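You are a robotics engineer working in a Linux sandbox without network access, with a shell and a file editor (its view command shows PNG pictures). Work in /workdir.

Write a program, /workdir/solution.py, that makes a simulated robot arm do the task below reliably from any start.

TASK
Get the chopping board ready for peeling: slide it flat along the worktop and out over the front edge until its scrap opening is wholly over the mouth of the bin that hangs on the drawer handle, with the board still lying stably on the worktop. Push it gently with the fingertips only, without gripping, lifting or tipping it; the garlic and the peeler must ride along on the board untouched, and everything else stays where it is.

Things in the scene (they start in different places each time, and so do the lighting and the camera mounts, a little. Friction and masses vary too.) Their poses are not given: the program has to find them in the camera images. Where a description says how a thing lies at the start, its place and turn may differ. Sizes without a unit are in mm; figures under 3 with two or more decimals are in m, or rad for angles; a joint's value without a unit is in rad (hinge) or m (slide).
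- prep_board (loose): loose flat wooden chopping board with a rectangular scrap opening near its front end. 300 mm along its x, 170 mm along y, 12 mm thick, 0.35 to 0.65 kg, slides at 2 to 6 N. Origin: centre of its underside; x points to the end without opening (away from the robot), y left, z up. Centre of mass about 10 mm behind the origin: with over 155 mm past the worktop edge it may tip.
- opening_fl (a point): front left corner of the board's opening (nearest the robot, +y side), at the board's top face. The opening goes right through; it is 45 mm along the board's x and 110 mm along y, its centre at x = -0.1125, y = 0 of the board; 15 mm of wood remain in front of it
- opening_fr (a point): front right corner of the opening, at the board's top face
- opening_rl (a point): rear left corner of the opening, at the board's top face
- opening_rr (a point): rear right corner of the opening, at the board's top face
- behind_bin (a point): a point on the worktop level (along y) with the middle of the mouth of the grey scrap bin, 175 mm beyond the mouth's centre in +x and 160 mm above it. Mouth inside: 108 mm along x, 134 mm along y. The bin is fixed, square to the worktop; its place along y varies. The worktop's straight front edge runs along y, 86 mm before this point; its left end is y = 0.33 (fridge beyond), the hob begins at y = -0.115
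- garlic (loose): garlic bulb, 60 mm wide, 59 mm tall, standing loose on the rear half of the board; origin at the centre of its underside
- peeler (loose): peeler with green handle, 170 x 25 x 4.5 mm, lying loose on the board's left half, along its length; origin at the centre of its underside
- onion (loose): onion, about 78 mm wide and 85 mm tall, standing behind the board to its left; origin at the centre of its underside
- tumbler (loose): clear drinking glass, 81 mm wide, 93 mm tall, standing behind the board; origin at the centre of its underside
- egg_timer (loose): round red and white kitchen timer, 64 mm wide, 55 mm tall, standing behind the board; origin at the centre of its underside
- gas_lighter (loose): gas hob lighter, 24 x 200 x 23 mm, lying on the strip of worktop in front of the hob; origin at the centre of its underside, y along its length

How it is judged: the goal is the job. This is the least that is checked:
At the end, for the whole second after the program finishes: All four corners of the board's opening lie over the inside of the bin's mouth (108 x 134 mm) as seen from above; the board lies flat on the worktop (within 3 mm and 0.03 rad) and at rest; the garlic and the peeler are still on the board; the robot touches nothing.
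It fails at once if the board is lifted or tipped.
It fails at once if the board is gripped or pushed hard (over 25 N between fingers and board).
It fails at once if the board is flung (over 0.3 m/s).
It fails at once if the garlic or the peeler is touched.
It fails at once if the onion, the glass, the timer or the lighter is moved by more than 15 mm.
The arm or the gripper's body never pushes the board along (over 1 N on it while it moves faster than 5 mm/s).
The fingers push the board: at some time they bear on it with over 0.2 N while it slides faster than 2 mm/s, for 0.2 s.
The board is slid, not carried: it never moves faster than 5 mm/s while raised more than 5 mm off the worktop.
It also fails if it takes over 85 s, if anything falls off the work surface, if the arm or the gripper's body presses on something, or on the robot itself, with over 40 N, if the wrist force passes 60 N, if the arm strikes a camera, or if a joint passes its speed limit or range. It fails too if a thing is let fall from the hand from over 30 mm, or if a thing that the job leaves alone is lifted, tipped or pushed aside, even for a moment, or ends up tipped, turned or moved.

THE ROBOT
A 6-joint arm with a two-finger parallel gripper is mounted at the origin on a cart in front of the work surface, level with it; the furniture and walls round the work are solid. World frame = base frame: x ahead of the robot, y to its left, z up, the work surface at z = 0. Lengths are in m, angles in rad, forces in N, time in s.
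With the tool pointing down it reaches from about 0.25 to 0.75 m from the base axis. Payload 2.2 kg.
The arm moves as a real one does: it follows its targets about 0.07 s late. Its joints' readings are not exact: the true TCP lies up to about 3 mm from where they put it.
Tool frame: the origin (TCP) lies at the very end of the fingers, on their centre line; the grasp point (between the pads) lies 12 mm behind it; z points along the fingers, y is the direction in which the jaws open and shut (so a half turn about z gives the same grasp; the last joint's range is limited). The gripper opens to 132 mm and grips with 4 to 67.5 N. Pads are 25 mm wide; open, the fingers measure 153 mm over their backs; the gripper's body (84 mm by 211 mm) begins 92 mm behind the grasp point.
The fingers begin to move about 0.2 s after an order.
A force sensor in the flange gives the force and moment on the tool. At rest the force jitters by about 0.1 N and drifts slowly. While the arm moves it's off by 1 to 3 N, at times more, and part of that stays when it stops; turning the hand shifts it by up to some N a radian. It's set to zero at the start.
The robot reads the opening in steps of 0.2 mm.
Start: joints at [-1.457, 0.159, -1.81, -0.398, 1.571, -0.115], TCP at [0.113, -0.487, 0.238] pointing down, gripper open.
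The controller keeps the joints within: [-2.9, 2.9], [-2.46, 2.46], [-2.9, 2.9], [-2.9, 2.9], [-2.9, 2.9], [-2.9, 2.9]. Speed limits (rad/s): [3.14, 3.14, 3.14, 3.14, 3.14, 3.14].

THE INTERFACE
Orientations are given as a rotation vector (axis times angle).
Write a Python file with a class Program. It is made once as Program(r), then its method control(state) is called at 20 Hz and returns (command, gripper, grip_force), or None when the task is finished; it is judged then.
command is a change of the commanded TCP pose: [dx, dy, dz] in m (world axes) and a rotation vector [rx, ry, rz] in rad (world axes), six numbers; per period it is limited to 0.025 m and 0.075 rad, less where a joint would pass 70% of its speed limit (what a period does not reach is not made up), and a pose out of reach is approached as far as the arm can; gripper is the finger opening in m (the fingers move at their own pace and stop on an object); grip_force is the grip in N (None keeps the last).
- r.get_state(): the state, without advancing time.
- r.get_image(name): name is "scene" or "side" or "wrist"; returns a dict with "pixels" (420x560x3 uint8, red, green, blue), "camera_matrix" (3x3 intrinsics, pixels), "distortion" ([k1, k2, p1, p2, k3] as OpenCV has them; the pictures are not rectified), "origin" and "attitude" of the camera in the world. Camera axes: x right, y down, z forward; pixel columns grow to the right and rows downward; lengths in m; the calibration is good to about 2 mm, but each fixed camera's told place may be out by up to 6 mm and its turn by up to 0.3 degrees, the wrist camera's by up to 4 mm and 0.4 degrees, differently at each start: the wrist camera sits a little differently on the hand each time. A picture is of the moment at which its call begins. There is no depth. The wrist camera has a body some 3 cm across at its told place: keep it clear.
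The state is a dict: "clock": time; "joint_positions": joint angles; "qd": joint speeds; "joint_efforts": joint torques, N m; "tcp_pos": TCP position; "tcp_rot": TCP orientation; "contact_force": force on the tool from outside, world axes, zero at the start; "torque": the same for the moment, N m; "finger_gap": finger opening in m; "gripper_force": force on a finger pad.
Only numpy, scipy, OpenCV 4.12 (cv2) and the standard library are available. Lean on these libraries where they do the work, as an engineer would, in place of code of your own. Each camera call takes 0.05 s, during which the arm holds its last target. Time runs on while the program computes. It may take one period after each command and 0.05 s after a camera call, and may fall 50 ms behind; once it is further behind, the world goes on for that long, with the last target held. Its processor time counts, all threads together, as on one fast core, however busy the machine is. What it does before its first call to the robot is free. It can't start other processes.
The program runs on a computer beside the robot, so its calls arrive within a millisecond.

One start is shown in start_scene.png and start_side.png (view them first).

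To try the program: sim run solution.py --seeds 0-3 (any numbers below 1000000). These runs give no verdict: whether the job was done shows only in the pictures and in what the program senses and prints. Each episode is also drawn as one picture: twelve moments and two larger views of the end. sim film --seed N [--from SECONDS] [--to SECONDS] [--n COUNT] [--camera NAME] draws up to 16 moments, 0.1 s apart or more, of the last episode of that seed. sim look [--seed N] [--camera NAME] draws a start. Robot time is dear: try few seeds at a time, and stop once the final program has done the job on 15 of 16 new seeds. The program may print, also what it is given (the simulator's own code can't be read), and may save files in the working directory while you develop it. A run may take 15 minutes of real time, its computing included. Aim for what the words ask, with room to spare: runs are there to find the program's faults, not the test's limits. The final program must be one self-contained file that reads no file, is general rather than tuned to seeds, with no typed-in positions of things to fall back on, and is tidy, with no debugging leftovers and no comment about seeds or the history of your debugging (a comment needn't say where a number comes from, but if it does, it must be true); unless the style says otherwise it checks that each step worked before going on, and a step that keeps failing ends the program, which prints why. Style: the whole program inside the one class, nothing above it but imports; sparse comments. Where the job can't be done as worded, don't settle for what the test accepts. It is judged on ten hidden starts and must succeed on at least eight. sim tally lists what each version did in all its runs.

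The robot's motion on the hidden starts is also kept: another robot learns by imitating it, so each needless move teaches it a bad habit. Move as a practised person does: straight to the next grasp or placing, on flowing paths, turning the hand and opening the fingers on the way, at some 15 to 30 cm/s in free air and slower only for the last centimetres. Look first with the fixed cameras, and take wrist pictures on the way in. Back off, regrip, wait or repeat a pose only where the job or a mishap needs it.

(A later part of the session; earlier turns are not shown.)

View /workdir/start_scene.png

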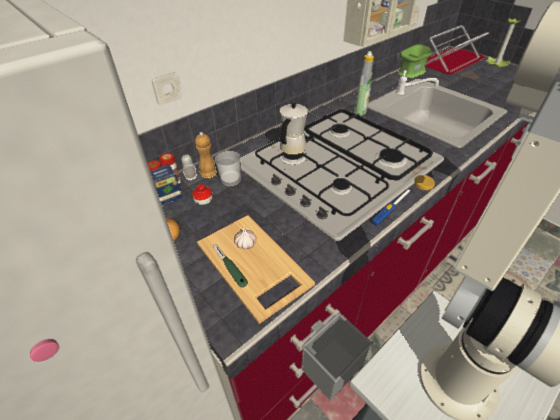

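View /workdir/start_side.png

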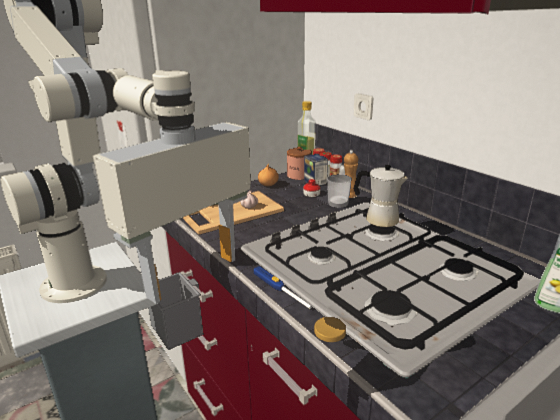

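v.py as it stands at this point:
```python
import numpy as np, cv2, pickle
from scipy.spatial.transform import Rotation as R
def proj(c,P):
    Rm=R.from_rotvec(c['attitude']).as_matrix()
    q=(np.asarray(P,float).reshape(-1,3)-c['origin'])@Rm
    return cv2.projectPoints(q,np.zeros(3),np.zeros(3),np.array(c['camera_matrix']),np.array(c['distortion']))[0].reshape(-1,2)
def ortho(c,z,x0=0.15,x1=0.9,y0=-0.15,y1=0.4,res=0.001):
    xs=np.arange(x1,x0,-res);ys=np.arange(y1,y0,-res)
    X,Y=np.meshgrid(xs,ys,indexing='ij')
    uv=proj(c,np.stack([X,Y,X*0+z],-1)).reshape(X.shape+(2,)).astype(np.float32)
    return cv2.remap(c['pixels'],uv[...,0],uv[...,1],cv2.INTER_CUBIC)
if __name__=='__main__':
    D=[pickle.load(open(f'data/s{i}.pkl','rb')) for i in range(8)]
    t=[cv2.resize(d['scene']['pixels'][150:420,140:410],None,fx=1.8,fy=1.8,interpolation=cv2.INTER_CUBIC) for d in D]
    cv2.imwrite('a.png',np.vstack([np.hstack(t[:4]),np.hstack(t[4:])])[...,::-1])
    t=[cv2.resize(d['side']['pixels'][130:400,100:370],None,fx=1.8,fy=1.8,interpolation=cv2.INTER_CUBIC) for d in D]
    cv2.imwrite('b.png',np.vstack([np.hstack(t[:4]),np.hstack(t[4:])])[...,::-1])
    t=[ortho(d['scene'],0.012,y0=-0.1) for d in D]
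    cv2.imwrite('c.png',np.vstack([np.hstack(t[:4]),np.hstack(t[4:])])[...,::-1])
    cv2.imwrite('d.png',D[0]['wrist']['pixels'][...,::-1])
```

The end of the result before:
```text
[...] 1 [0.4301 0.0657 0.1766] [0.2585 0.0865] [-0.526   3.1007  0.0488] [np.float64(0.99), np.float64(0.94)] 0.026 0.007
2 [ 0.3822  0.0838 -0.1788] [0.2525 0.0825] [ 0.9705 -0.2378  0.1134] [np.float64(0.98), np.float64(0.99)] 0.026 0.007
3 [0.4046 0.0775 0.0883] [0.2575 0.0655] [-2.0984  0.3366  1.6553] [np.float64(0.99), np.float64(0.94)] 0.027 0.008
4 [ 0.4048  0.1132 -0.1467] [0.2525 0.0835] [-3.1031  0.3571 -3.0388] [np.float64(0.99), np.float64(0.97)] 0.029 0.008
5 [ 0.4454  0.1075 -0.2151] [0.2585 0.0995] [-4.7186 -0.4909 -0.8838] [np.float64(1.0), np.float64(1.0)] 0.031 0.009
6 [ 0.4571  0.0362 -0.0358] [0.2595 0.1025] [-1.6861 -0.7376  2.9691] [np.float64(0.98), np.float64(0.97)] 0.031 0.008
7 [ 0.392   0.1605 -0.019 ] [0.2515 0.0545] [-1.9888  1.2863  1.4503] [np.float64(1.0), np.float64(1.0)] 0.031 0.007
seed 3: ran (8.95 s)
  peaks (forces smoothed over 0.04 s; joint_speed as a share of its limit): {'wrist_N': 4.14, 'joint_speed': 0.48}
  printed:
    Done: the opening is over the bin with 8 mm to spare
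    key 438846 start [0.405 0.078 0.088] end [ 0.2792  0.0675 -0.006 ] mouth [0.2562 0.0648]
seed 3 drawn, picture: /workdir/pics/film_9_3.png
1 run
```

View /workdir/pics/film_9_3.png

```bash
cd /workdir; cat > an.py <<'E'
from v import *
import sys
np.set_printoptions(precision=4,suppress=True,linewidth=200)
d=pickle.load(open(f'data/r{sys.argv[1]}.pkl','rb'))
for st,s in d['log'][::int(sys.argv[2])]:
    M=R.from_rotvec(st['tcp_rot']).as_matrix()
    print(f"{st['clock']:.2f}",s,st['tcp_pos'],f"{np.arctan2(M[1,0],M[0,0]):.3f}",M[:2,2].round(3),st['contact_force'].round(1),st['torque'][2].round(2),round(st['finger_gap'],4),st['joint_positions'].round(2))
t=[]
for i,g,p,a,uv in d['fits'][2:]:
    n,st,v=d['imgs'][i];print(round(st['clock'],2),g,p,a.sum(),len(a))
    im=v['pixels'].copy()
    for u,k in zip(uv,a): cv2.circle(im,tuple(u.round().astype(int)),1,(0,255,0) if k else (255,0,0),-1)
    t.append(im)
t+=[d['imgs'][-2][2]['pixels'],d['imgs'][-1][2]['pixels']]
while len(t)%4:t.append(t[0]*0)
cv2.imwrite('a.png',np.vstack([np.hstack(t[i:i+4]) for i in range(0,len(t),4)])[...,::-1])
E
python3 an.py 438846 1
```

View /workdir/a.png

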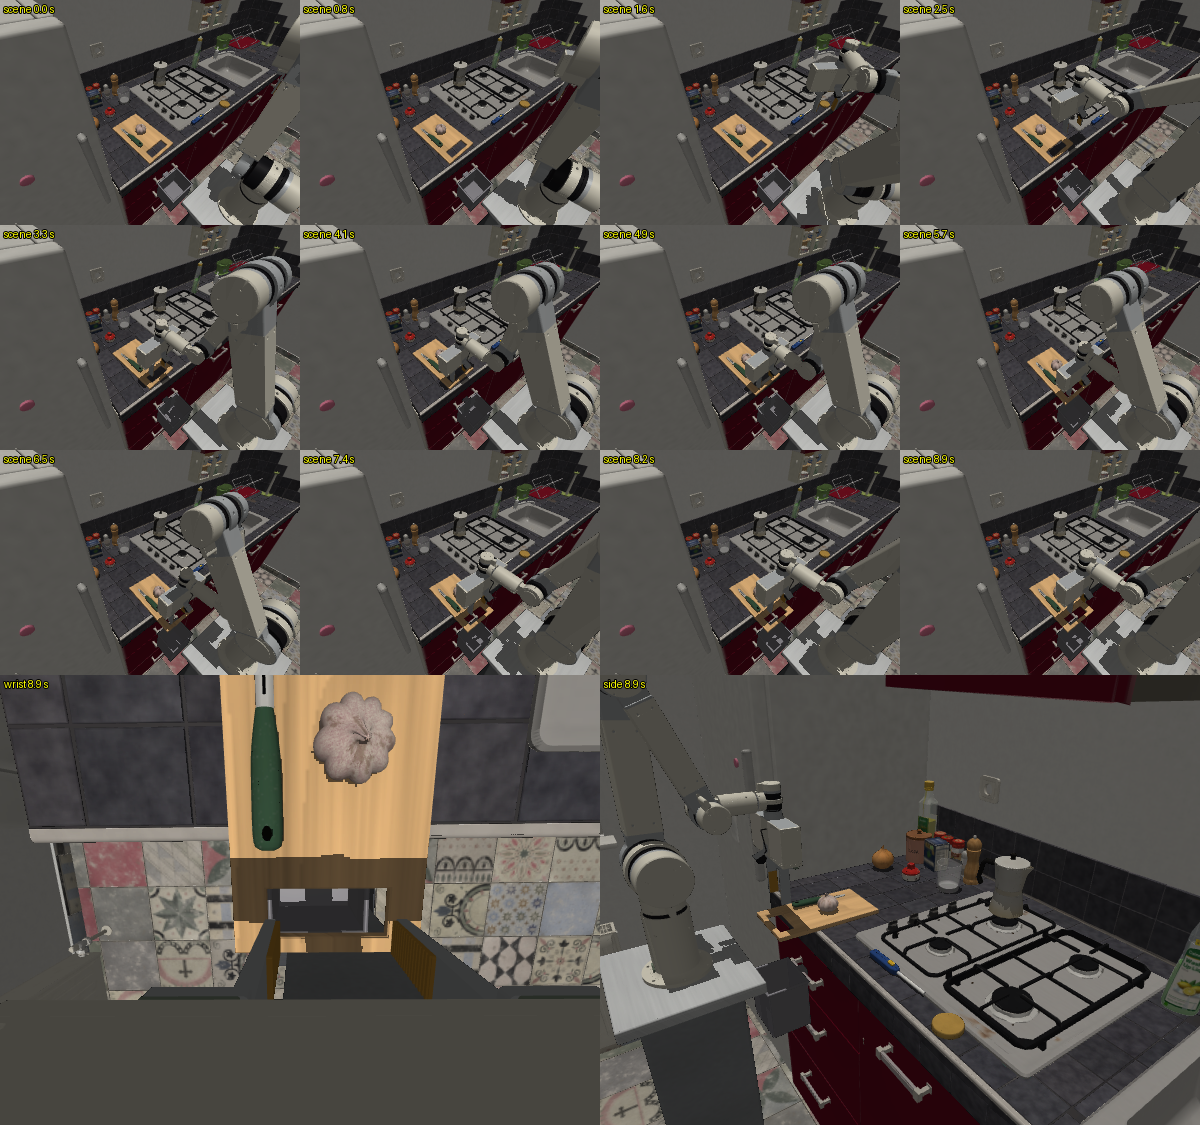

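```text
0.00 [ 0.1143 -0.4847 -1.3374  0.2376] [ 0.1133 -0.4865  0.2376] -1.342 [-0.     0.002] [0. 0. 0.] 0.01 0.1324 [-1.46  0.16 -1.81 -0.4   1.57 -0.11]
0.15 [ 0.1156 -0.482  -1.3307  0.2376] [ 0.1133 -0.4865  0.2376] -1.342 [-0.     0.002] [ 0.1 -0.3 -0.4] -0.0 0.1324 [-1.46  0.16 -1.81 -0.4   1.57 -0.11]
0.20 [ 0.1177 -0.478  -1.3206  0.2376] [ 0.1133 -0.4865  0.2386] -1.342 [-0.  0.] [-0.1 -1.   0.9] -0.0 0.1324 [-1.46  0.16 -1.81 -0.4   1.57 -0.11]
0.25 [ 0.1204 -0.4727 -1.3071  0.2376] [ 0.1139 -0.4855  0.2399] -1.337 [ 0.    -0.004] [-1.4 -0.8 -0.1] -0.02 0.1324 [-1.46  0.15 -1.81 -0.4   1.57 -0.12]
0.30 [ 0.1239 -0.4661 -1.2903  0.2376] [ 0.1155 -0.4823  0.2402] -1.328 [ 0.001 -0.005] [-1.4 -0.7 -1. ] -0.0 0.1324 [-1.45  0.14 -1.82 -0.4   1.57 -0.12]
0.35 [ 0.128  -0.4582 -1.2702  0.2376] [ 0.118  -0.4769  0.2398] -1.315 [ 0.    -0.004] [-1.2 -1.1 -1.4] -0.01 0.1262 [-1.44  0.13 -1.84 -0.4   1.57 -0.13]
0.40 [ 0.1327 -0.4489 -1.2468  0.2376] [ 0.1214 -0.47    0.2392] -1.299 [ 0.    -0.003] [-0.9 -0.6 -0.8] -0.01 0.1148 [-1.44  0.12 -1.86 -0.41  1.57 -0.14]
0.45 [ 0.1382 -0.4384 -1.2201  0.2376] [ 0.1253 -0.4621  0.239 ] -1.280 [ 0.    -0.002] [-1.2 -1.3 -0.8] -0.01 0.1017 [-1.43  0.1  -1.88 -0.41  1.57 -0.15]
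0.50 [ 0.1442 -0.4266 -1.1902  0.2375] [ 0.13   -0.4533  0.2389] -1.257 [ 0.    -0.002] [-1.9 -2.7  0.2] -0.01 0.0878 [-1.41  0.08 -1.9  -0.41  1.57 -0.16]
0.55 [ 0.1505 -0.4145 -1.1594  0.2374] [ 0.1353 -0.4432  0.239 ] -1.232 [ 0.    -0.002] [-0.4 -0.4  1. ] -0.0 0.0796 [-1.4   0.06 -1.92 -0.41  1.57 -0.17]
0.60 [ 0.1568 -0.4024 -1.1287  0.2373] [ 0.1411 -0.4319  0.2389] -1.203 [ 0.    -0.002] [-1.1  0.8  0.7] 0.01 0.0766 [-1.38  0.04 -1.95 -0.42  1.57 -0.18]
0.65 [ 0.163  -0.3902 -1.0979  0.2372] [ 0.1474 -0.4198  0.2389] -1.173 [ 0.    -0.002] [0.1 0.1 0.2] -0.0 0.0756 [-1.36  0.01 -1.97 -0.42  1.57 -0.19]
0.70 [ 0.1693 -0.3781 -1.0671  0.237 ] [ 0.1537 -0.4075  0.2388] -1.142 [ 0.    -0.002] [0.  0.9 0.1] -0.01 0.0751 [-1.34 -0.01 -2.   -0.42  1.57 -0.2 ]
0.75 [ 0.1756 -0.366  -1.0364  0.2368] [ 0.1601 -0.3954  0.2388] -1.111 [ 0.001 -0.003] [-0.6  0.1  0.2] -0.0 0.0751 [-1.32 -0.04 -2.02 -0.42  1.57 -0.21]
0.80 [ 0.1818 -0.3538 -1.0056  0.2365] [ 0.1665 -0.3835  0.2389] -1.080 [ 0.001 -0.004] [-0.9  0.8 -2.2] -0.01 0.0751 [-1.3  -0.06 -2.05 -0.42  1.57 -0.22]
0.85 [ 0.1881 -0.3417 -0.9748  0.2361] [ 0.1729 -0.3718  0.239 ] -1.050 [ 0.002 -0.005] [-0.5  3.1 -1.3] -0.01 0.0749 [-1.28 -0.09 -2.07 -0.42  1.57 -0.23]
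0.90 [ 0.1944 -0.3296 -0.9441  0.2357] [ 0.1794 -0.3602  0.2391] -1.019 [ 0.002 -0.007] [-0.1  1.8 -1.4] 0.0 0.0749 [-1.25 -0.11 -2.09 -0.42  1.57 -0.23]
0.95 [ 0.2006 -0.3174 -0.9133  0.2352] [ 0.1859 -0.3487  0.2392] -0.988 [ 0.003 -0.01 ] [-0.4  0.  -0.4] -0.01 0.0749 [-1.23 -0.13 -2.11 -0.42  1.57 -0.24]
1.00 [ 0.2069 -0.3053 -0.8826  0.2347] [ 0.1923 -0.3367  0.239 ] -0.958 [ 0.004 -0.01 ] [-1.   0.6 -0.7] -0.0 0.0749 [-1.2  -0.15 -2.13 -0.41  1.57 -0.24]
1.05 [ 0.2132 -0.2932 -0.8518  0.2341] [ 0.1986 -0.3245  0.2386] -0.927 [ 0.004 -0.01 ] [-1.   1.  -2.4] -0.01 0.0749 [-1.17 -0.17 -2.15 -0.41  1.57 -0.25]
1.10 [ 0.2194 -0.2811 -0.8211  0.2334] [ 0.2049 -0.3124  0.238 ] -0.896 [ 0.005 -0.01 ] [ 0.1  0.5 -1.1] -0.01 0.0749 [-1.14 -0.19 -2.16 -0.41  1.57 -0.25]
1.15 [ 0.2257 -0.269  -0.7904  0.2326] [ 0.2113 -0.3003  0.2375] -0.866 [ 0.005 -0.01 ] [-1.5  0.5 -0.7] -0.02 0.0749 [-1.11 -0.21 -2.18 -0.41  1.57 -0.25]
1.20 [ 0.2319 -0.2569 -0.7597  0.2317] [ 0.2176 -0.2881  0.2368] -0.835 [ 0.005 -0.01 ] [-1.  -0.2 -1. ] -0.01 0.0749 [-1.08 -0.23 -2.19 -0.4   1.57 -0.25]
1.25 [ 0.2382 -0.2447 -0.729   0.2306] [ 0.224  -0.276   0.2361] -0.802 [ 0.006 -0.01 ] [-1.5 -0.5  0.5] -0.01 0.0749 [-1.05 -0.25 -2.21 -0.4   1.57 -0.25]
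1.30 [ 0.2444 -0.2327 -0.6983  0.2295] [ 0.2303 -0.2639  0.2353] -0.770 [ 0.006 -0.01 ] [-1.2 -0.6 -0.3] 0.0 0.0749 [-1.02 -0.26 -2.22 -0.4   1.57 -0.25]
1.35 [ 0.2507 -0.2206 -0.6676  0.2282] [ 0.2367 -0.2518  0.2343] -0.740 [ 0.006 -0.01 ] [-1.6 -0.7  1.6] -0.01 0.0749 [-0.98 -0.28 -2.23 -0.4   1.57 -0.24]
1.40 [ 0.2569 -0.2085 -0.637   0.2269] [ 0.243  -0.2397  0.2333] -0.709 [ 0.007 -0.01 ] [-0.9 -0.5 -0.8] -0.01 0.0749 [-0.95 -0.29 -2.25 -0.4   1.57 -0.24]
1.45 [ 0.2631 -0.1964 -0.6064  0.2253] [ 0.2493 -0.2276  0.232 ] -0.679 [ 0.007 -0.009] [ 0.7 -0.6  0.4] -0.02 0.0749 [-0.91 -0.3  -2.26 -0.4   1.57 -0.23]
1.50 [ 0.2693 -0.1844 -0.5759  0.2236] [ 0.2554 -0.2152  0.2305] -0.648 [ 0.007 -0.008] [-2.3  0.1 -1.7] -0.01 0.0749 [-0.87 -0.31 -2.27 -0.4   1.57 -0.22]
1.55 [ 0.2756 -0.1724 -0.5454  0.2217] [ 0.2613 -0.2026  0.2286] -0.617 [ 0.005 -0.006] [-0.6 -1.9 -0.5] -0.01 0.0749 [-0.83 -0.32 -2.28 -0.4   1.57 -0.22]
1.60 [ 0.2818 -0.1604 -0.5149  0.2197] [ 0.2671 -0.19    0.2265] -0.587 [ 0.004 -0.004] [-2.2 -1.   1.8] -0.01 0.0749 [-0.79 -0.32 -2.28 -0.4   1.57 -0.21]
1.65 [ 0.2879 -0.1484 -0.4846  0.2175] [ 0.2733 -0.1779  0.2246] -0.556 [ 0.004 -0.003] [-2.8  0.2  0.6] -0.0 0.0749 [-0.75 -0.32 -2.29 -0.4   1.57 -0.2 ]
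1.70 [ 0.2941 -0.1364 -0.4543  0.215 ] [ 0.2796 -0.166   0.2227] -0.526 [ 0.004 -0.003] [-0.5  0.2  1.7] -0.02 0.0749 [-0.71 -0.33 -2.3  -0.41  1.57 -0.19]
1.75 [ 0.3003 -0.1245 -0.4241  0.2123] [ 0.2858 -0.154   0.221 ] -0.496 [ 0.005 -0.004] [-0.4 -1.1  0.7] 0.0 0.0749 [-0.67 -0.33 -2.31 -0.42  1.57 -0.18]
1.80 [ 0.3064 -0.1127 -0.394   0.2094] [ 0.2922 -0.1422  0.2197] -0.465 [ 0.008 -0.006] [-1.2 -0.5 -0.2] -0.01 0.0749 [-0.63 -0.33 -2.31 -0.43  1.57 -0.16]
1.85 [ 0.3125 -0.1008 -0.364   0.2061] [ 0.2986 -0.1303  0.218 ] -0.435 [ 0.011 -0.007] [-2.  -1.8  0.5] -0.01 0.0749 [-0.59 -0.32 -2.32 -0.44  1.57 -0.15]
1.90 [ 0.3185 -0.0891 -0.3343  0.2026] [ 0.3049 -0.1185  0.2156] -0.405 [ 0.012 -0.007] [-1.5 -1.1 -1.9] -0.0 0.0749 [-0.55 -0.31 -2.33 -0.46  1.57 -0.14]
1.95 [ 0.3246 -0.0774 -0.3047  0.1988] [ 0.3111 -0.1067  0.2126] -0.375 [ 0.013 -0.007] [-0.8 -2.4  0.1] 0.0 0.0749 [-0.51 -0.3  -2.33 -0.47  1.57 -0.13]
2.00 [ 0.3306 -0.0658 -0.2753  0.1946] [ 0.3173 -0.0949  0.2092] -0.345 [ 0.013 -0.007] [-2.4  0.7  1.1] -0.01 0.0749 [-0.46 -0.29 -2.34 -0.49  1.57 -0.12]
2.05 [ 0.3365 -0.0544 -0.2462  0.19  ] [ 0.3234 -0.0832  0.2055] -0.315 [ 0.014 -0.006] [-3.5  0.4 -0.1] -0.02 0.0749 [-0.42 -0.27 -2.34 -0.51  1.57 -0.11]
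2.10 [ 0.3423 -0.043  -0.2175  0.1851] [ 0.3296 -0.0716  0.2015] -0.285 [ 0.014 -0.006] [-3.6 -0.2  0.6] 0.0 0.0749 [-0.38 -0.26 -2.35 -0.53  1.57 -0.1 ]
2.15 [ 0.3481 -0.0319 -0.1891  0.1796] [ 0.3356 -0.0601  0.1972] -0.256 [ 0.014 -0.005] [-3.   0.4  0.9] -0.01 0.0749 [-0.35 -0.24 -2.35 -0.56  1.57 -0.09]
2.20 [ 0.3538 -0.0209 -0.1612  0.1737] [ 0.3417 -0.0487  0.1924] -0.227 [ 0.015 -0.005] [-1.9  0.8 -0.2] -0.0 0.0749 [-0.31 -0.21 -2.35 -0.59  1.57 -0.08]
2.25 [ 0.3593 -0.0101 -0.134   0.1672] [ 0.3476 -0.0374  0.1872] -0.198 [ 0.015 -0.004] [-1.   0.4  0.6] -0.0 0.0749 [-0.27 -0.19 -2.36 -0.62  1.57 -0.07]
2.30 [ 0.3647  0.0003 -0.1074  0.1601] [ 0.3535 -0.0263  0.1816] -0.170 [ 0.015 -0.004] [-0.1 -0.5 -0.1] -0.01 0.0749 [-0.24 -0.16 -2.36 -0.65  1.57 -0.07]
2.35 [ 0.37    0.0104 -0.0818  0.1524] [ 0.3593 -0.0154  0.1753] -0.143 [ 0.016 -0.003] [-1.2  1.4  0.1] -0.01 0.0749 [-0.2  -0.13 -2.36 -0.68  1.57 -0.06]
2.40 [ 0.3748  0.0199 -0.0579  0.1443] [ 0.3649 -0.0048  0.1686] -0.116 [ 0.016 -0.003] [-2.2 -0.6  2.8] -0.0 0.0749 [-0.17 -0.1  -2.37 -0.72  1.57 -0.05]
2.45 [ 0.3793  0.0285 -0.0361  0.1358] [0.3703 0.0054 0.1612] -0.090 [ 0.016 -0.002] [-2.7 -0.6  1. ] -0.03 0.0749 [-0.14 -0.06 -2.37 -0.76  1.57 -0.05]
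2.50 [ 0.3833  0.0362 -0.0164  0.1272] [0.3755 0.0152 0.1532] -0.065 [ 0.016 -0.002] [-2.3 -1.  -0.2] -0.01 0.0749 [-0.11 -0.02 -2.37 -0.8   1.57 -0.05]
2.55 [0.3868 0.0432 0.0012 0.1184] [0.3801 0.0242 0.1448] -0.043 [ 0.016 -0.001] [-3.3 -0.2  0.6] -0.01 0.0749 [-0.09  0.01 -2.38 -0.84  1.57 -0.04]
2.60 [0.3895 0.049  0.022  0.1094] [0.3844 0.0323 0.1362] -0.022 [ 0.016 -0.001] [-1.7  0.5 -1.6] 0.01 0.0749 [-0.06  0.05 -2.38 -0.88  1.57 -0.04]
2.70 [0.3919 0.0542 0.0387 0.1005] [0.3879 0.0426 0.1216] 0.004 [ 0.008 -0.   ] [-2.8 -0.5 -2.4] -0.02 0.0749 [-0.04  0.11 -2.39 -0.93  1.57 -0.04]
2.75 [0.394  0.0587 0.0523 0.0917] [0.391  0.0464 0.1174] 0.015 [ 0.013 -0.   ] [-2.  -0.7  1.5] -0.02 0.0749 [-0.03  0.13 -2.39 -0.96  1.57 -0.04]
2.80 [0.3959 0.0625 0.0634 0.0831] [0.3946 0.0513 0.1106] 0.031 [ 0.018 -0.   ] [-1.7 -0.8  0.3] 0.01 0.0749 [-0.01  0.16 -2.4  -1.    1.57 -0.05]
2.85 [0.3975 0.0656 0.0723 0.0747] [0.3968 0.056  0.1017] 0.045 [ 0.018 -0.   ] [-0.9 -0.1  0.1] 0.0 0.0749 [-0.    0.2  -2.4  -1.04  1.57 -0.05]
2.90 [0.3988 0.0683 0.0795 0.0667] [0.3984 0.0601 0.0923] 0.057 [0.016 0.   ] [-3.1  0.4 -1.9] -0.01 0.0749 [ 0.01  0.23 -2.41 -1.08  1.57 -0.05]
2.95 [0.3999 0.0704 0.0853 0.059 ] [0.3998 0.0635 0.0834] 0.067 [0.014 0.   ] [-2.8 -0.2 -1.3] -0.0 0.0749 [ 0.02  0.27 -2.41 -1.12  1.57 -0.05]
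3.00 [0.4007 0.0721 0.0898 0.0517] [0.4012 0.0664 0.075 ] 0.075 [0.014 0.   ] [-2.9  0.  -1.1] -0.01 0.0749 [ 0.02  0.3  -2.41 -1.16  1.57 -0.05]
3.05 [0.4014 0.0734 0.0933 0.0449] [0.4024 0.0687 0.0671] 0.081 [0.014 0.   ] [-2.8 -0.7 -0.4] -0.01 0.0749 [ 0.03  0.33 -2.42 -1.2   1.57 -0.05]
3.10 [0.402  0.0744 0.0956 0.0386] [0.4034 0.0706 0.0596] 0.086 [0.013 0.   ] [-4.1 -0.3 -0.8] -0.0 0.0749 [ 0.03  0.36 -2.42 -1.23  1.57 -0.05]
3.20 [0.4024 0.0752 0.0974 0.0328] [0.403  0.0726 0.0483] 0.092 [0.008 0.   ] [-3.  -0.3 -1. ] -0.01 0.0749 [ 0.04  0.41 -2.43 -1.27  1.57 -0.05]
3.25 [0.4027 0.0757 0.0987 0.0276] [0.4044 0.0733 0.0453] 0.093 [0.012 0.   ] [-2.  -0.7  0.2] -0.01 0.0749 [ 0.04  0.42 -2.43 -1.29  1.57 -0.05]
3.30 [0.4029 0.0761 0.0996 0.0228] [0.4058 0.0741 0.0407] 0.095 [0.015 0.001] [-1.6 -0.4  0.2] 0.01 0.0749 [ 0.04  0.44 -2.43 -1.32  1.57 -0.05]
3.35 [0.403  0.0764 0.1003 0.0186] [0.406  0.0747 0.035 ] 0.096 [0.014 0.001] [-2.3 -0.5 -0.9] -0.0 0.0749 [ 0.04  0.47 -2.43 -1.34  1.57 -0.05]
3.40 [0.4031 0.0766 0.1007 0.015 ] [0.4059 0.0751 0.0296] 0.098 [0.012 0.001] [-2.8 -0.5 -0.9] 0.0 0.0749 [ 0.04  0.49 -2.43 -1.36  1.57 -0.05]
3.45 [0.4032 0.0767 0.101  0.0118] [0.4058 0.0754 0.0248] 0.098 [0.011 0.001] [-3.   0.1 -0.7] -0.01 0.0749 [ 0.04  0.51 -2.44 -1.38  1.57 -0.05]
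3.50 [0.4032 0.0767 0.1011 0.0093] [0.4058 0.0756 0.0208] 0.099 [0.011 0.001] [-2.6 -0.5 -0.5] 0.0 0.0749 [ 0.05  0.52 -2.44 -1.4   1.57 -0.05]
3.55 [0.4032 0.0768 0.1012 0.0073] [0.4059 0.0758 0.0175] 0.099 [0.011 0.001] [-2.9  0.9  0.1] -0.0 0.0749 [ 0.05  0.54 -2.44 -1.41  1.57 -0.05]
3.60 [0.4032 0.0768 0.1012 0.006 ] [0.4058 0.0759 0.0144] 0.099 [0.01 0.  ] [-2.7  0.1 -0.1] -0.02 0.0749 [ 0.05  0.55 -2.44 -1.43  1.57 -0.05]
3.65 [0.4032 0.0768 0.1012 0.0048] [0.4054 0.076  0.0116] 0.100 [0.009 0.   ] [-2.  -0.7 -0.1] -0.0 0.0749 [ 0.05  0.56 -2.44 -1.44  1.57 -0.05]
3.70 [0.4032 0.0768 0.1012 0.0045] [0.4048 0.076  0.0093] 0.100 [0.007 0.   ] [-2.2 -0.1 -0.6] -0.02 0.0749 [ 0.05  0.57 -2.44 -1.44  1.57 -0.05]
3.75 [0.4017 0.0766 0.1012 0.0045] [0.4044 0.0761 0.0076] 0.100 [0.006 0.   ] [-2.4  0.5 -0.4] 0.01 0.0749 [ 0.05  0.57 -2.44 -1.45  1.57 -0.05]
3.80 [0.4003 0.0765 0.1012 0.0045] [0.404  0.0761 0.0065] 0.100 [0.005 0.   ] [-1.6  0.3 -0.7] -0.01 0.0749 [ 0.05  0.58 -2.44 -1.45  1.57 -0.05]
3.85 [0.3988 0.0763 0.1012 0.0045] [0.4032 0.0761 0.0062] 0.101 [0.005 0.   ] [-2.2 -0.3 -0.4] 0.01 0.0749 [ 0.05  0.58 -2.44 -1.46  1.57 -0.05]
3.90 [0.3973 0.0762 0.1012 0.0045] [0.4016 0.076  0.006 ] 0.101 [0.004 0.   ] [-1.8 -0.1  0.1] 0.01 0.0749 [ 0.05  0.58 -2.45 -1.46  1.57 -0.05]
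3.95 [0.3955 0.076  0.101  0.0045] [0.3995 0.0759 0.0055] 0.101 [0.003 0.   ] [-1.8  0.1 -0.2] -0.0 0.0749 [ 0.05  0.58 -2.46 -1.46  1.57 -0.05]
4.00 [0.394  0.0759 0.1005 0.0045] [0.3975 0.0758 0.0051] 0.101 [0.001 0.   ] [-1.7 -0.5  0. ] 0.02 0.0749 [ 0.05  0.58 -2.46 -1.47  1.57 -0.05]
4.05 [0.3925 0.0757 0.0999 0.0045] [0.3956 0.0757 0.0048] 0.101 [0.001 0.   ] [-2.5 -0.4  0.1] -0.01 0.0749 [ 0.05  0.58 -2.47 -1.47  1.57 -0.05]
4.10 [0.3909 0.0756 0.099  0.0045] [0.3942 0.0757 0.0048] 0.101 [0.001 0.   ] [-1.1 -0.6  0.3] -0.04 0.0749 [ 0.05  0.58 -2.47 -1.48  1.57 -0.05]
4.15 [0.3892 0.0754 0.0979 0.0045] [0.393  0.0756 0.0048] 0.101 [0.002 0.   ] [ 0.3 -0.1  0.6] -0.02 0.0749 [ 0.05  0.58 -2.48 -1.49  1.57 -0.05]
4.20 [0.3872 0.0753 0.0965 0.0045] [0.3917 0.0756 0.0047] 0.101 [0.002 0.   ] [1.6 0.1 2.3] -0.03 0.0749 [ 0.05  0.58 -2.48 -1.49  1.57 -0.05]
4.25 [0.385  0.0751 0.095  0.0045] [0.3901 0.0755 0.0046] 0.101 [0.002 0.   ] [1.1 0.1 2.7] -0.01 0.0749 [ 0.05  0.58 -2.49 -1.5   1.57 -0.05]
4.30 [0.3826 0.0749 0.0932 0.0045] [0.388  0.0754 0.0044] 0.101 [0.002 0.   ] [1.2 0.4 2.6] 0.06 0.0749 [ 0.05  0.58 -2.49 -1.5   1.57 -0.05]
4.35 [0.3798 0.0747 0.0912 0.0045] [0.3855 0.0753 0.0043] 0.099 [0.001 0.   ] [ 0.3 -0.4  1.5] 0.03 0.0749 [ 0.05  0.58 -2.5  -1.51  1.57 -0.05]
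4.40 [0.3768 0.0744 0.089  0.0045] [0.3828 0.0751 0.0043] 0.097 [0. 0.] [0.6 0.1 1.1] 0.03 0.0749 [ 0.05  0.57 -2.51 -1.51  1.57 -0.05]
4.45 [0.3735 0.0742 0.0866 0.0045] [0.3797 0.075  0.0043] 0.095 [-0.001 -0.   ] [-0.6  0.1  0.3] 0.03 0.0749 [ 0.05  0.57 -2.52 -1.52  1.57 -0.05]
4.50 [0.3699 0.0739 0.0839 0.0045] [0.3765 0.0749 0.0043] 0.093 [-0.001 -0.   ] [-0.7  0.3 -1.4] 0.02 0.0749 [ 0.05  0.57 -2.53 -1.53  1.57 -0.05]
4.55 [0.366  0.0736 0.0811 0.0045] [0.3731 0.0747 0.0043] 0.090 [-0.002 -0.   ] [-0.6  0.9 -1.7] 0.01 0.0749 [ 0.05  0.57 -2.54 -1.54  1.57 -0.04]
4.60 [0.3618 0.0732 0.078  0.0045] [0.3696 0.0745 0.0045] 0.088 [-0.001 -0.   ] [-0.4  0.4 -1.4] 0.02 0.0749 [ 0.05  0.57 -2.55 -1.55  1.57 -0.04]
4.65 [0.3579 0.0729 0.0736 0.0045] [0.366  0.0744 0.0047] 0.085 [-0.  0.] [-0.5  0.5 -1.7] 0.02 0.0749 [ 0.05  0.57 -2.57 -1.57  1.57 -0.04]
4.75 [0.3535 0.0725 0.0694 0.0045] [0.3598 0.0741 0.0048] 0.082 [-0.001  0.   ] [-0.2  0.2 -1.6] 0.04 0.0749 [ 0.05  0.57 -2.59 -1.59  1.57 -0.04]
4.80 [0.3488 0.0721 0.0653 0.0045] [0.3583 0.0739 0.0052] 0.079 [0.002 0.   ] [ 0.4  0.8 -3.2] 0.07 0.0749 [ 0.05  0.57 -2.6  -1.6   1.57 -0.03]
4.85 [0.344  0.0716 0.0613 0.0045] [0.3553 0.0734 0.0058] 0.074 [0.004 0.   ] [ 0.   1.3 -3.3] 0.06 0.0749 [ 0.05  0.57 -2.61 -1.61  1.57 -0.03]
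4.90 [0.3392 0.0712 0.0575 0.0045] [0.3509 0.0729 0.0061] 0.070 [0.005 0.   ] [-1.   0.8 -2.6] 0.0 0.0749 [ 0.04  0.57 -2.62 -1.63  1.57 -0.03]
4.95 [0.3343 0.0708 0.0537 0.0045] [0.346  0.0724 0.0065] 0.065 [0.006 0.   ] [-2.1  0.5 -2.2] 0.02 0.0749 [ 0.04  0.57 -2.64 -1.65  1.57 -0.02]
5.00 [0.3293 0.0704 0.05   0.0045] [0.3415 0.0719 0.0072] 0.061 [0.007 0.   ] [-0.8 -0.1 -2.5] 0.04 0.0749 [ 0.04  0.57 -2.66 -1.66  1.57 -0.02]
5.05 [0.3244 0.0698 0.0464 0.0045] [0.3372 0.0715 0.008 ] 0.058 [0.01 0.  ] [-0.2 -0.3 -2.2] 0.02 0.0749 [ 0.04  0.57 -2.68 -1.68  1.57 -0.02]
5.15 [0.3195 0.0692 0.0427 0.0045] [0.3298 0.0708 0.0079] 0.052 [0.009 0.   ] [-0.5  0.5  0.5] 0.06 0.0749 [ 0.04  0.57 -2.7  -1.71  1.57 -0.01]
5.20 [0.3145 0.0687 0.0391 0.0045] [0.3278 0.0704 0.0081] 0.050 [0.011 0.001] [ 0.6  0.4 -2.4] 0.06 0.0749 [ 0.04  0.58 -2.71 -1.73  1.57 -0.01]
5.25 [0.3095 0.0682 0.0354 0.0045] [0.3238 0.0698 0.0081] 0.046 [0.012 0.001] [ 0.6 -0.7 -0.8] 0.09 0.0749 [ 0.04  0.58 -2.73 -1.75  1.57 -0.01]
5.30 [0.3046 0.0678 0.0318 0.0045] [0.3187 0.0692 0.0081] 0.042 [0.012 0.   ] [ 0.5  0.1 -0.2] 0.04 0.0749 [ 0.04  0.59 -2.74 -1.78  1.57 -0.  ]
5.35 [0.2999 0.0674 0.0284 0.0045] [0.3136 0.0687 0.0081] 0.039 [0.012 0.   ] [0.8 0.6 1. ] 0.06 0.0749 [ 0.04  0.6  -2.76 -1.8   1.57 -0.  ]
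5.40 [0.2955 0.067  0.0251 0.0045] [0.3086 0.0682 0.0081] 0.035 [0.012 0.   ] [0.2 0.7 1.4] 0.05 0.0749 [ 0.04  0.61 -2.78 -1.83  1.57  0.  ]
5.45 [0.2912 0.0667 0.0216 0.0045] [0.3038 0.0678 0.0081] 0.031 [0.012 0.   ] [0.6 0.2 1.8] 0.04 0.0749 [ 0.03  0.62 -2.8  -1.86  1.57  0.  ]
5.55 [0.2872 0.0663 0.0184 0.0045] [0.2961 0.0671 0.0072] 0.027 [0.008 0.   ] [-0.1 -0.1 -0. ] 0.04 0.0749 [ 0.03  0.63 -2.82 -1.89  1.57  0.01]
5.60 [0.2835 0.066  0.0155 0.0045] [0.2943 0.0669 0.0074] 0.024 [0.01 0.  ] [ 0.5  0.3 -2.1] 0.05 0.0749 [ 0.03  0.64 -2.83 -1.91  1.57  0.01]
5.65 [0.2801 0.0657 0.0129 0.0045] [0.2911 0.0666 0.0076] 0.021 [0.011 0.   ] [ 0.6  0.8 -1.1] 0.05 0.0749 [ 0.03  0.65 -2.85 -1.94  1.57  0.01]
5.70 [0.2768 0.0655 0.0105 0.0045] [0.287  0.0663 0.0075] 0.018 [0.011 0.   ] [-0.7  1.3  0.8] 0.06 0.0749 [ 0.03  0.67 -2.86 -1.97  1.57  0.01]
5.75 [0.2739 0.0652 0.0082 0.0045] [0.2833 0.0659 0.0075] 0.015 [0.01 0.  ] [0.2 0.8 1.3] 0.06 0.0749 [ 0.03  0.68 -2.88 -2.    1.57  0.02]
5.80 [0.2712 0.065  0.0062 0.0045] [0.28   0.0657 0.0074] 0.013 [0.01 0.  ] [ 0.1 -0.   2.1] 0.03 0.0749 [ 0.03  0.7  -2.89 -2.03  1.57  0.02]
5.85 [0.2687 0.0649 0.008  0.0045] [0.277  0.0656 0.0069] 0.010 [0.006 0.   ] [-0.8  0.2  1.6] 0.05 0.0749 [ 0.03  0.7  -2.9  -2.04  1.57  0.02]
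5.95 [0.2665 0.0648 0.0086 0.0045] [0.2762 0.0654 0.0066] 0.006 [ 0.003 -0.   ] [1.  0.9 2.6] 0.11 0.0749 [ 0.03  0.7  -2.9  -2.03  1.57  0.02]
6.00 [0.2645 0.0646 0.0087 0.0045] [0.2755 0.0653 0.0064] 0.006 [ 0.001 -0.001] [-0.1  0.9  1.9] 0.09 0.0749 [ 0.03  0.7  -2.9  -2.03  1.57  0.02]
6.05 [0.2628 0.0645 0.0084 0.0045] [0.2745 0.0652 0.0064] 0.005 [-0.002 -0.001] [-0.2  0.4  0.9] 0.06 0.0749 [ 0.03  0.7  -2.9  -2.02  1.57  0.02]
6.10 [0.2614 0.0644 0.008  0.0045] [0.2736 0.0652 0.0064] 0.004 [-0.006 -0.001] [-0.7  0.1 -1.8] 0.03 0.0749 [ 0.03  0.69 -2.9  -2.01  1.57  0.03]
6.15 [0.2602 0.0643 0.0075 0.0045] [0.2731 0.0651 0.0067] 0.003 [-0.007 -0.002] [-0.9  0.4 -1.9] 0.06 0.0749 [ 0.03  0.69 -2.9  -2.01  1.57  0.03]
6.20 [0.2592 0.0642 0.007  0.0045] [0.2728 0.0652 0.0071] 0.003 [-0.008 -0.002] [-0.8 -0.3 -1.3] 0.05 0.0749 [ 0.03  0.68 -2.9  -2.    1.57  0.03]
6.25 [0.2585 0.064  0.0071 0.0045] [0.2726 0.0654 0.0075] 0.003 [-0.008 -0.002] [-1.  -0.2 -1.3] -0.01 0.0749 [ 0.03  0.68 -2.9  -2.    1.57  0.03]
6.35 [0.258  0.0639 0.0072 0.0045] [0.2724 0.0658 0.008 ] 0.003 [-0.008 -0.003] [-0.6 -0.  -1.8] -0.05 0.0749 [ 0.03  0.67 -2.9  -1.99  1.57  0.03]
6.40 [0.2577 0.0638 0.0072 0.0045] [0.2722 0.066  0.008 ] 0.004 [-0.008 -0.003] [-0.3 -0.1 -2. ] -0.04 0.0749 [ 0.03  0.67 -2.9  -1.99  1.57  0.03]
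6.45 [0.2577 0.0638 0.0072 0.0045] [0.272  0.0661 0.0081] 0.005 [-0.009 -0.003] [-0.8 -0.5 -1.4] -0.05 0.0749 [ 0.04  0.67 -2.9  -1.99  1.57  0.03]
6.50 [0.2582 0.0639 0.0069 0.0045] [0.2719 0.0662 0.0082] 0.005 [-0.009 -0.003] [-0.7 -0.3 -1.5] -0.05 0.0749 [ 0.04  0.67 -2.9  -1.99  1.57  0.03]
6.60 [0.2592 0.064  0.0062 0.0046] [0.2718 0.0664 0.0082] 0.006 [-0.009 -0.003] [-0.3 -0.3 -0.6] -0.07 0.0749 [ 0.04  0.67 -2.9  -1.99  1.57  0.03]
6.65 [0.2609 0.0643 0.0052 0.0048] [0.2714 0.0665 0.0081] 0.006 [-0.01  -0.003] [ 0.5 -0.   0.6] -0.08 0.0749 [ 0.04  0.67 -2.9  -1.99  1.57  0.03]
6.70 [0.263  0.0646 0.0038 0.0057] [0.2707 0.0666 0.008 ] 0.006 [-0.013 -0.003] [-0.5 -0.2  2. ] -0.09 0.0749 [ 0.04  0.66 -2.9  -1.98  1.57  0.03]
6.75 [0.2653 0.0649 0.0024 0.0075] [0.2706 0.0668 0.0078] 0.005 [-0.017 -0.003] [-2.   0.4 -0.1] -0.01 0.0749 [ 0.04  0.66 -2.89 -1.96  1.57  0.03]
6.80 [0.2671 0.0651 0.0012 0.0105] [0.2715 0.0671 0.0078] 0.004 [-0.02  -0.003] [-2.5 -0.3 -1.3] -0.0 0.0749 [ 0.04  0.64 -2.89 -1.94  1.57  0.03]
6.85 [0.2685 0.0653 0.0003 0.0144] [0.2734 0.0674 0.0089] 0.003 [-0.022 -0.003] [-2.6  0.  -1.7] 0.0 0.0749 [ 0.04  0.62 -2.88 -1.9   1.57  0.04]
6.90 [ 0.2694  0.0655 -0.0003  0.0191] [0.2754 0.0677 0.0112] 0.002 [-0.022 -0.003] [-1.8  0.  -1.9] -0.02 0.0749 [ 0.04  0.59 -2.86 -1.86  1.57  0.04]
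6.95 [ 0.2701  0.0655 -0.0007  0.0245] [0.2771 0.0679 0.0148] 0.001 [-0.022 -0.003] [-2.1  0.5 -1.6] -0.0 0.0749 [ 0.04  0.55 -2.85 -1.82  1.57  0.04]
7.00 [ 0.2705  0.0656 -0.001   0.0306] [0.2783 0.0681 0.0192] 0.000 [-0.021 -0.003] [-1.3 -0.1 -0.8] -0.03 0.0749 [ 0.04  0.51 -2.85 -1.76  1.57  0.04]
7.05 [ 0.2708  0.0657 -0.0011  0.0373] [0.279  0.0682 0.0243] -0.000 [-0.021 -0.003] [-1.3  0.2 -0.7] -0.0 0.0749 [ 0.04  0.46 -2.84 -1.71  1.57  0.04]
7.10 [ 0.271   0.0657 -0.0013  0.0446] [0.2794 0.0682 0.03  ] -0.000 [-0.022 -0.003] [-1.2  0.5 -1.2] -0.03 0.0749 [ 0.04  0.41 -2.83 -1.65  1.57  0.04]
7.15 [ 0.2711  0.0657 -0.0013  0.0525] [0.2796 0.0683 0.0363] -0.001 [-0.022 -0.004] [-0.8  0.3 -2.4] 0.0 0.0749 [ 0.04  0.36 -2.82 -1.58  1.57  0.04]
7.20 [ 0.2712  0.0657 -0.0014  0.0607] [0.2797 0.0683 0.0433] -0.001 [-0.022 -0.004] [-2.1 -0.3 -1.2] -0.0 0.0749 [ 0.04  0.3  -2.8  -1.51  1.57  0.04]
7.25 [ 0.2712  0.0657 -0.0014  0.0676] [0.2798 0.0683 0.0508] -0.001 [-0.022 -0.004] [-1.9  0.2 -0.9] -0.02 0.0749 [ 0.04  0.24 -2.79 -1.44  1.57  0.04]
7.30 [ 0.2712  0.0657 -0.0014  0.0729] [0.2801 0.0684 0.0589] -0.001 [-0.021 -0.003] [-2.2 -0.1 -1.2] 0.0 0.0749 [ 0.04  0.18 -2.78 -1.36  1.57  0.04]
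7.35 [ 0.2712  0.0657 -0.0014  0.0768] [0.281  0.0685 0.0669] -0.001 [-0.018 -0.003] [-2.7  0.1  0.2] -0.0 0.0749 [ 0.04  0.13 -2.76 -1.3   1.57  0.04]
7.40 [ 0.2712  0.0657 -0.0014  0.0791] [0.2819 0.0685 0.0736] -0.001 [-0.014 -0.003] [-2.4  0.2 -0.3] 0.01 0.0749 [ 0.04  0.08 -2.75 -1.25  1.57  0.04]
7.45 [ 0.2712  0.0657 -0.0014  0.08  ] [0.2824 0.0686 0.0785] -0.000 [-0.012 -0.003] [-2.3  0.4  0.6] 0.01 0.0749 [ 0.04  0.05 -2.74 -1.21  1.57  0.04]
7.50 [ 0.2712  0.0657 -0.0014  0.08  ] [0.2826 0.0686 0.0816] -0.000 [-0.011 -0.003] [-1.3 -0.1  0.3] -0.01 0.0749 [ 0.04  0.04 -2.73 -1.19  1.57  0.04]
2.6 [0.4046 0.0775 0.0883] [0.4032 0.0769 0.1023] 117 205
3.1 [0.4032 0.0769 0.1023] [0.4032 0.0768 0.1012] 93 205
4.65 [0.3759 0.0752 0.0855] [0.3742 0.0753 0.0885] 76 205
5.05 [0.3455 0.0722 0.0604] [0.3454 0.0728 0.0602] 73 205
5.45 [0.3121 0.0689 0.0341] [0.3122 0.0689 0.0352] 60 205
5.85 [0.2854 0.0665 0.0135] [0.2854 0.0662 0.0033] 64 205
6.25 [ 0.281   0.066  -0.0034] [ 0.281   0.0663 -0.0051] 67 205
6.5 [ 0.2803  0.0671 -0.002 ] [ 0.2802  0.0669 -0.0071] 66 205
7.5 [ 0.2802  0.0669 -0.0071] [ 0.2792  0.0675 -0.006 ] 95 205
```

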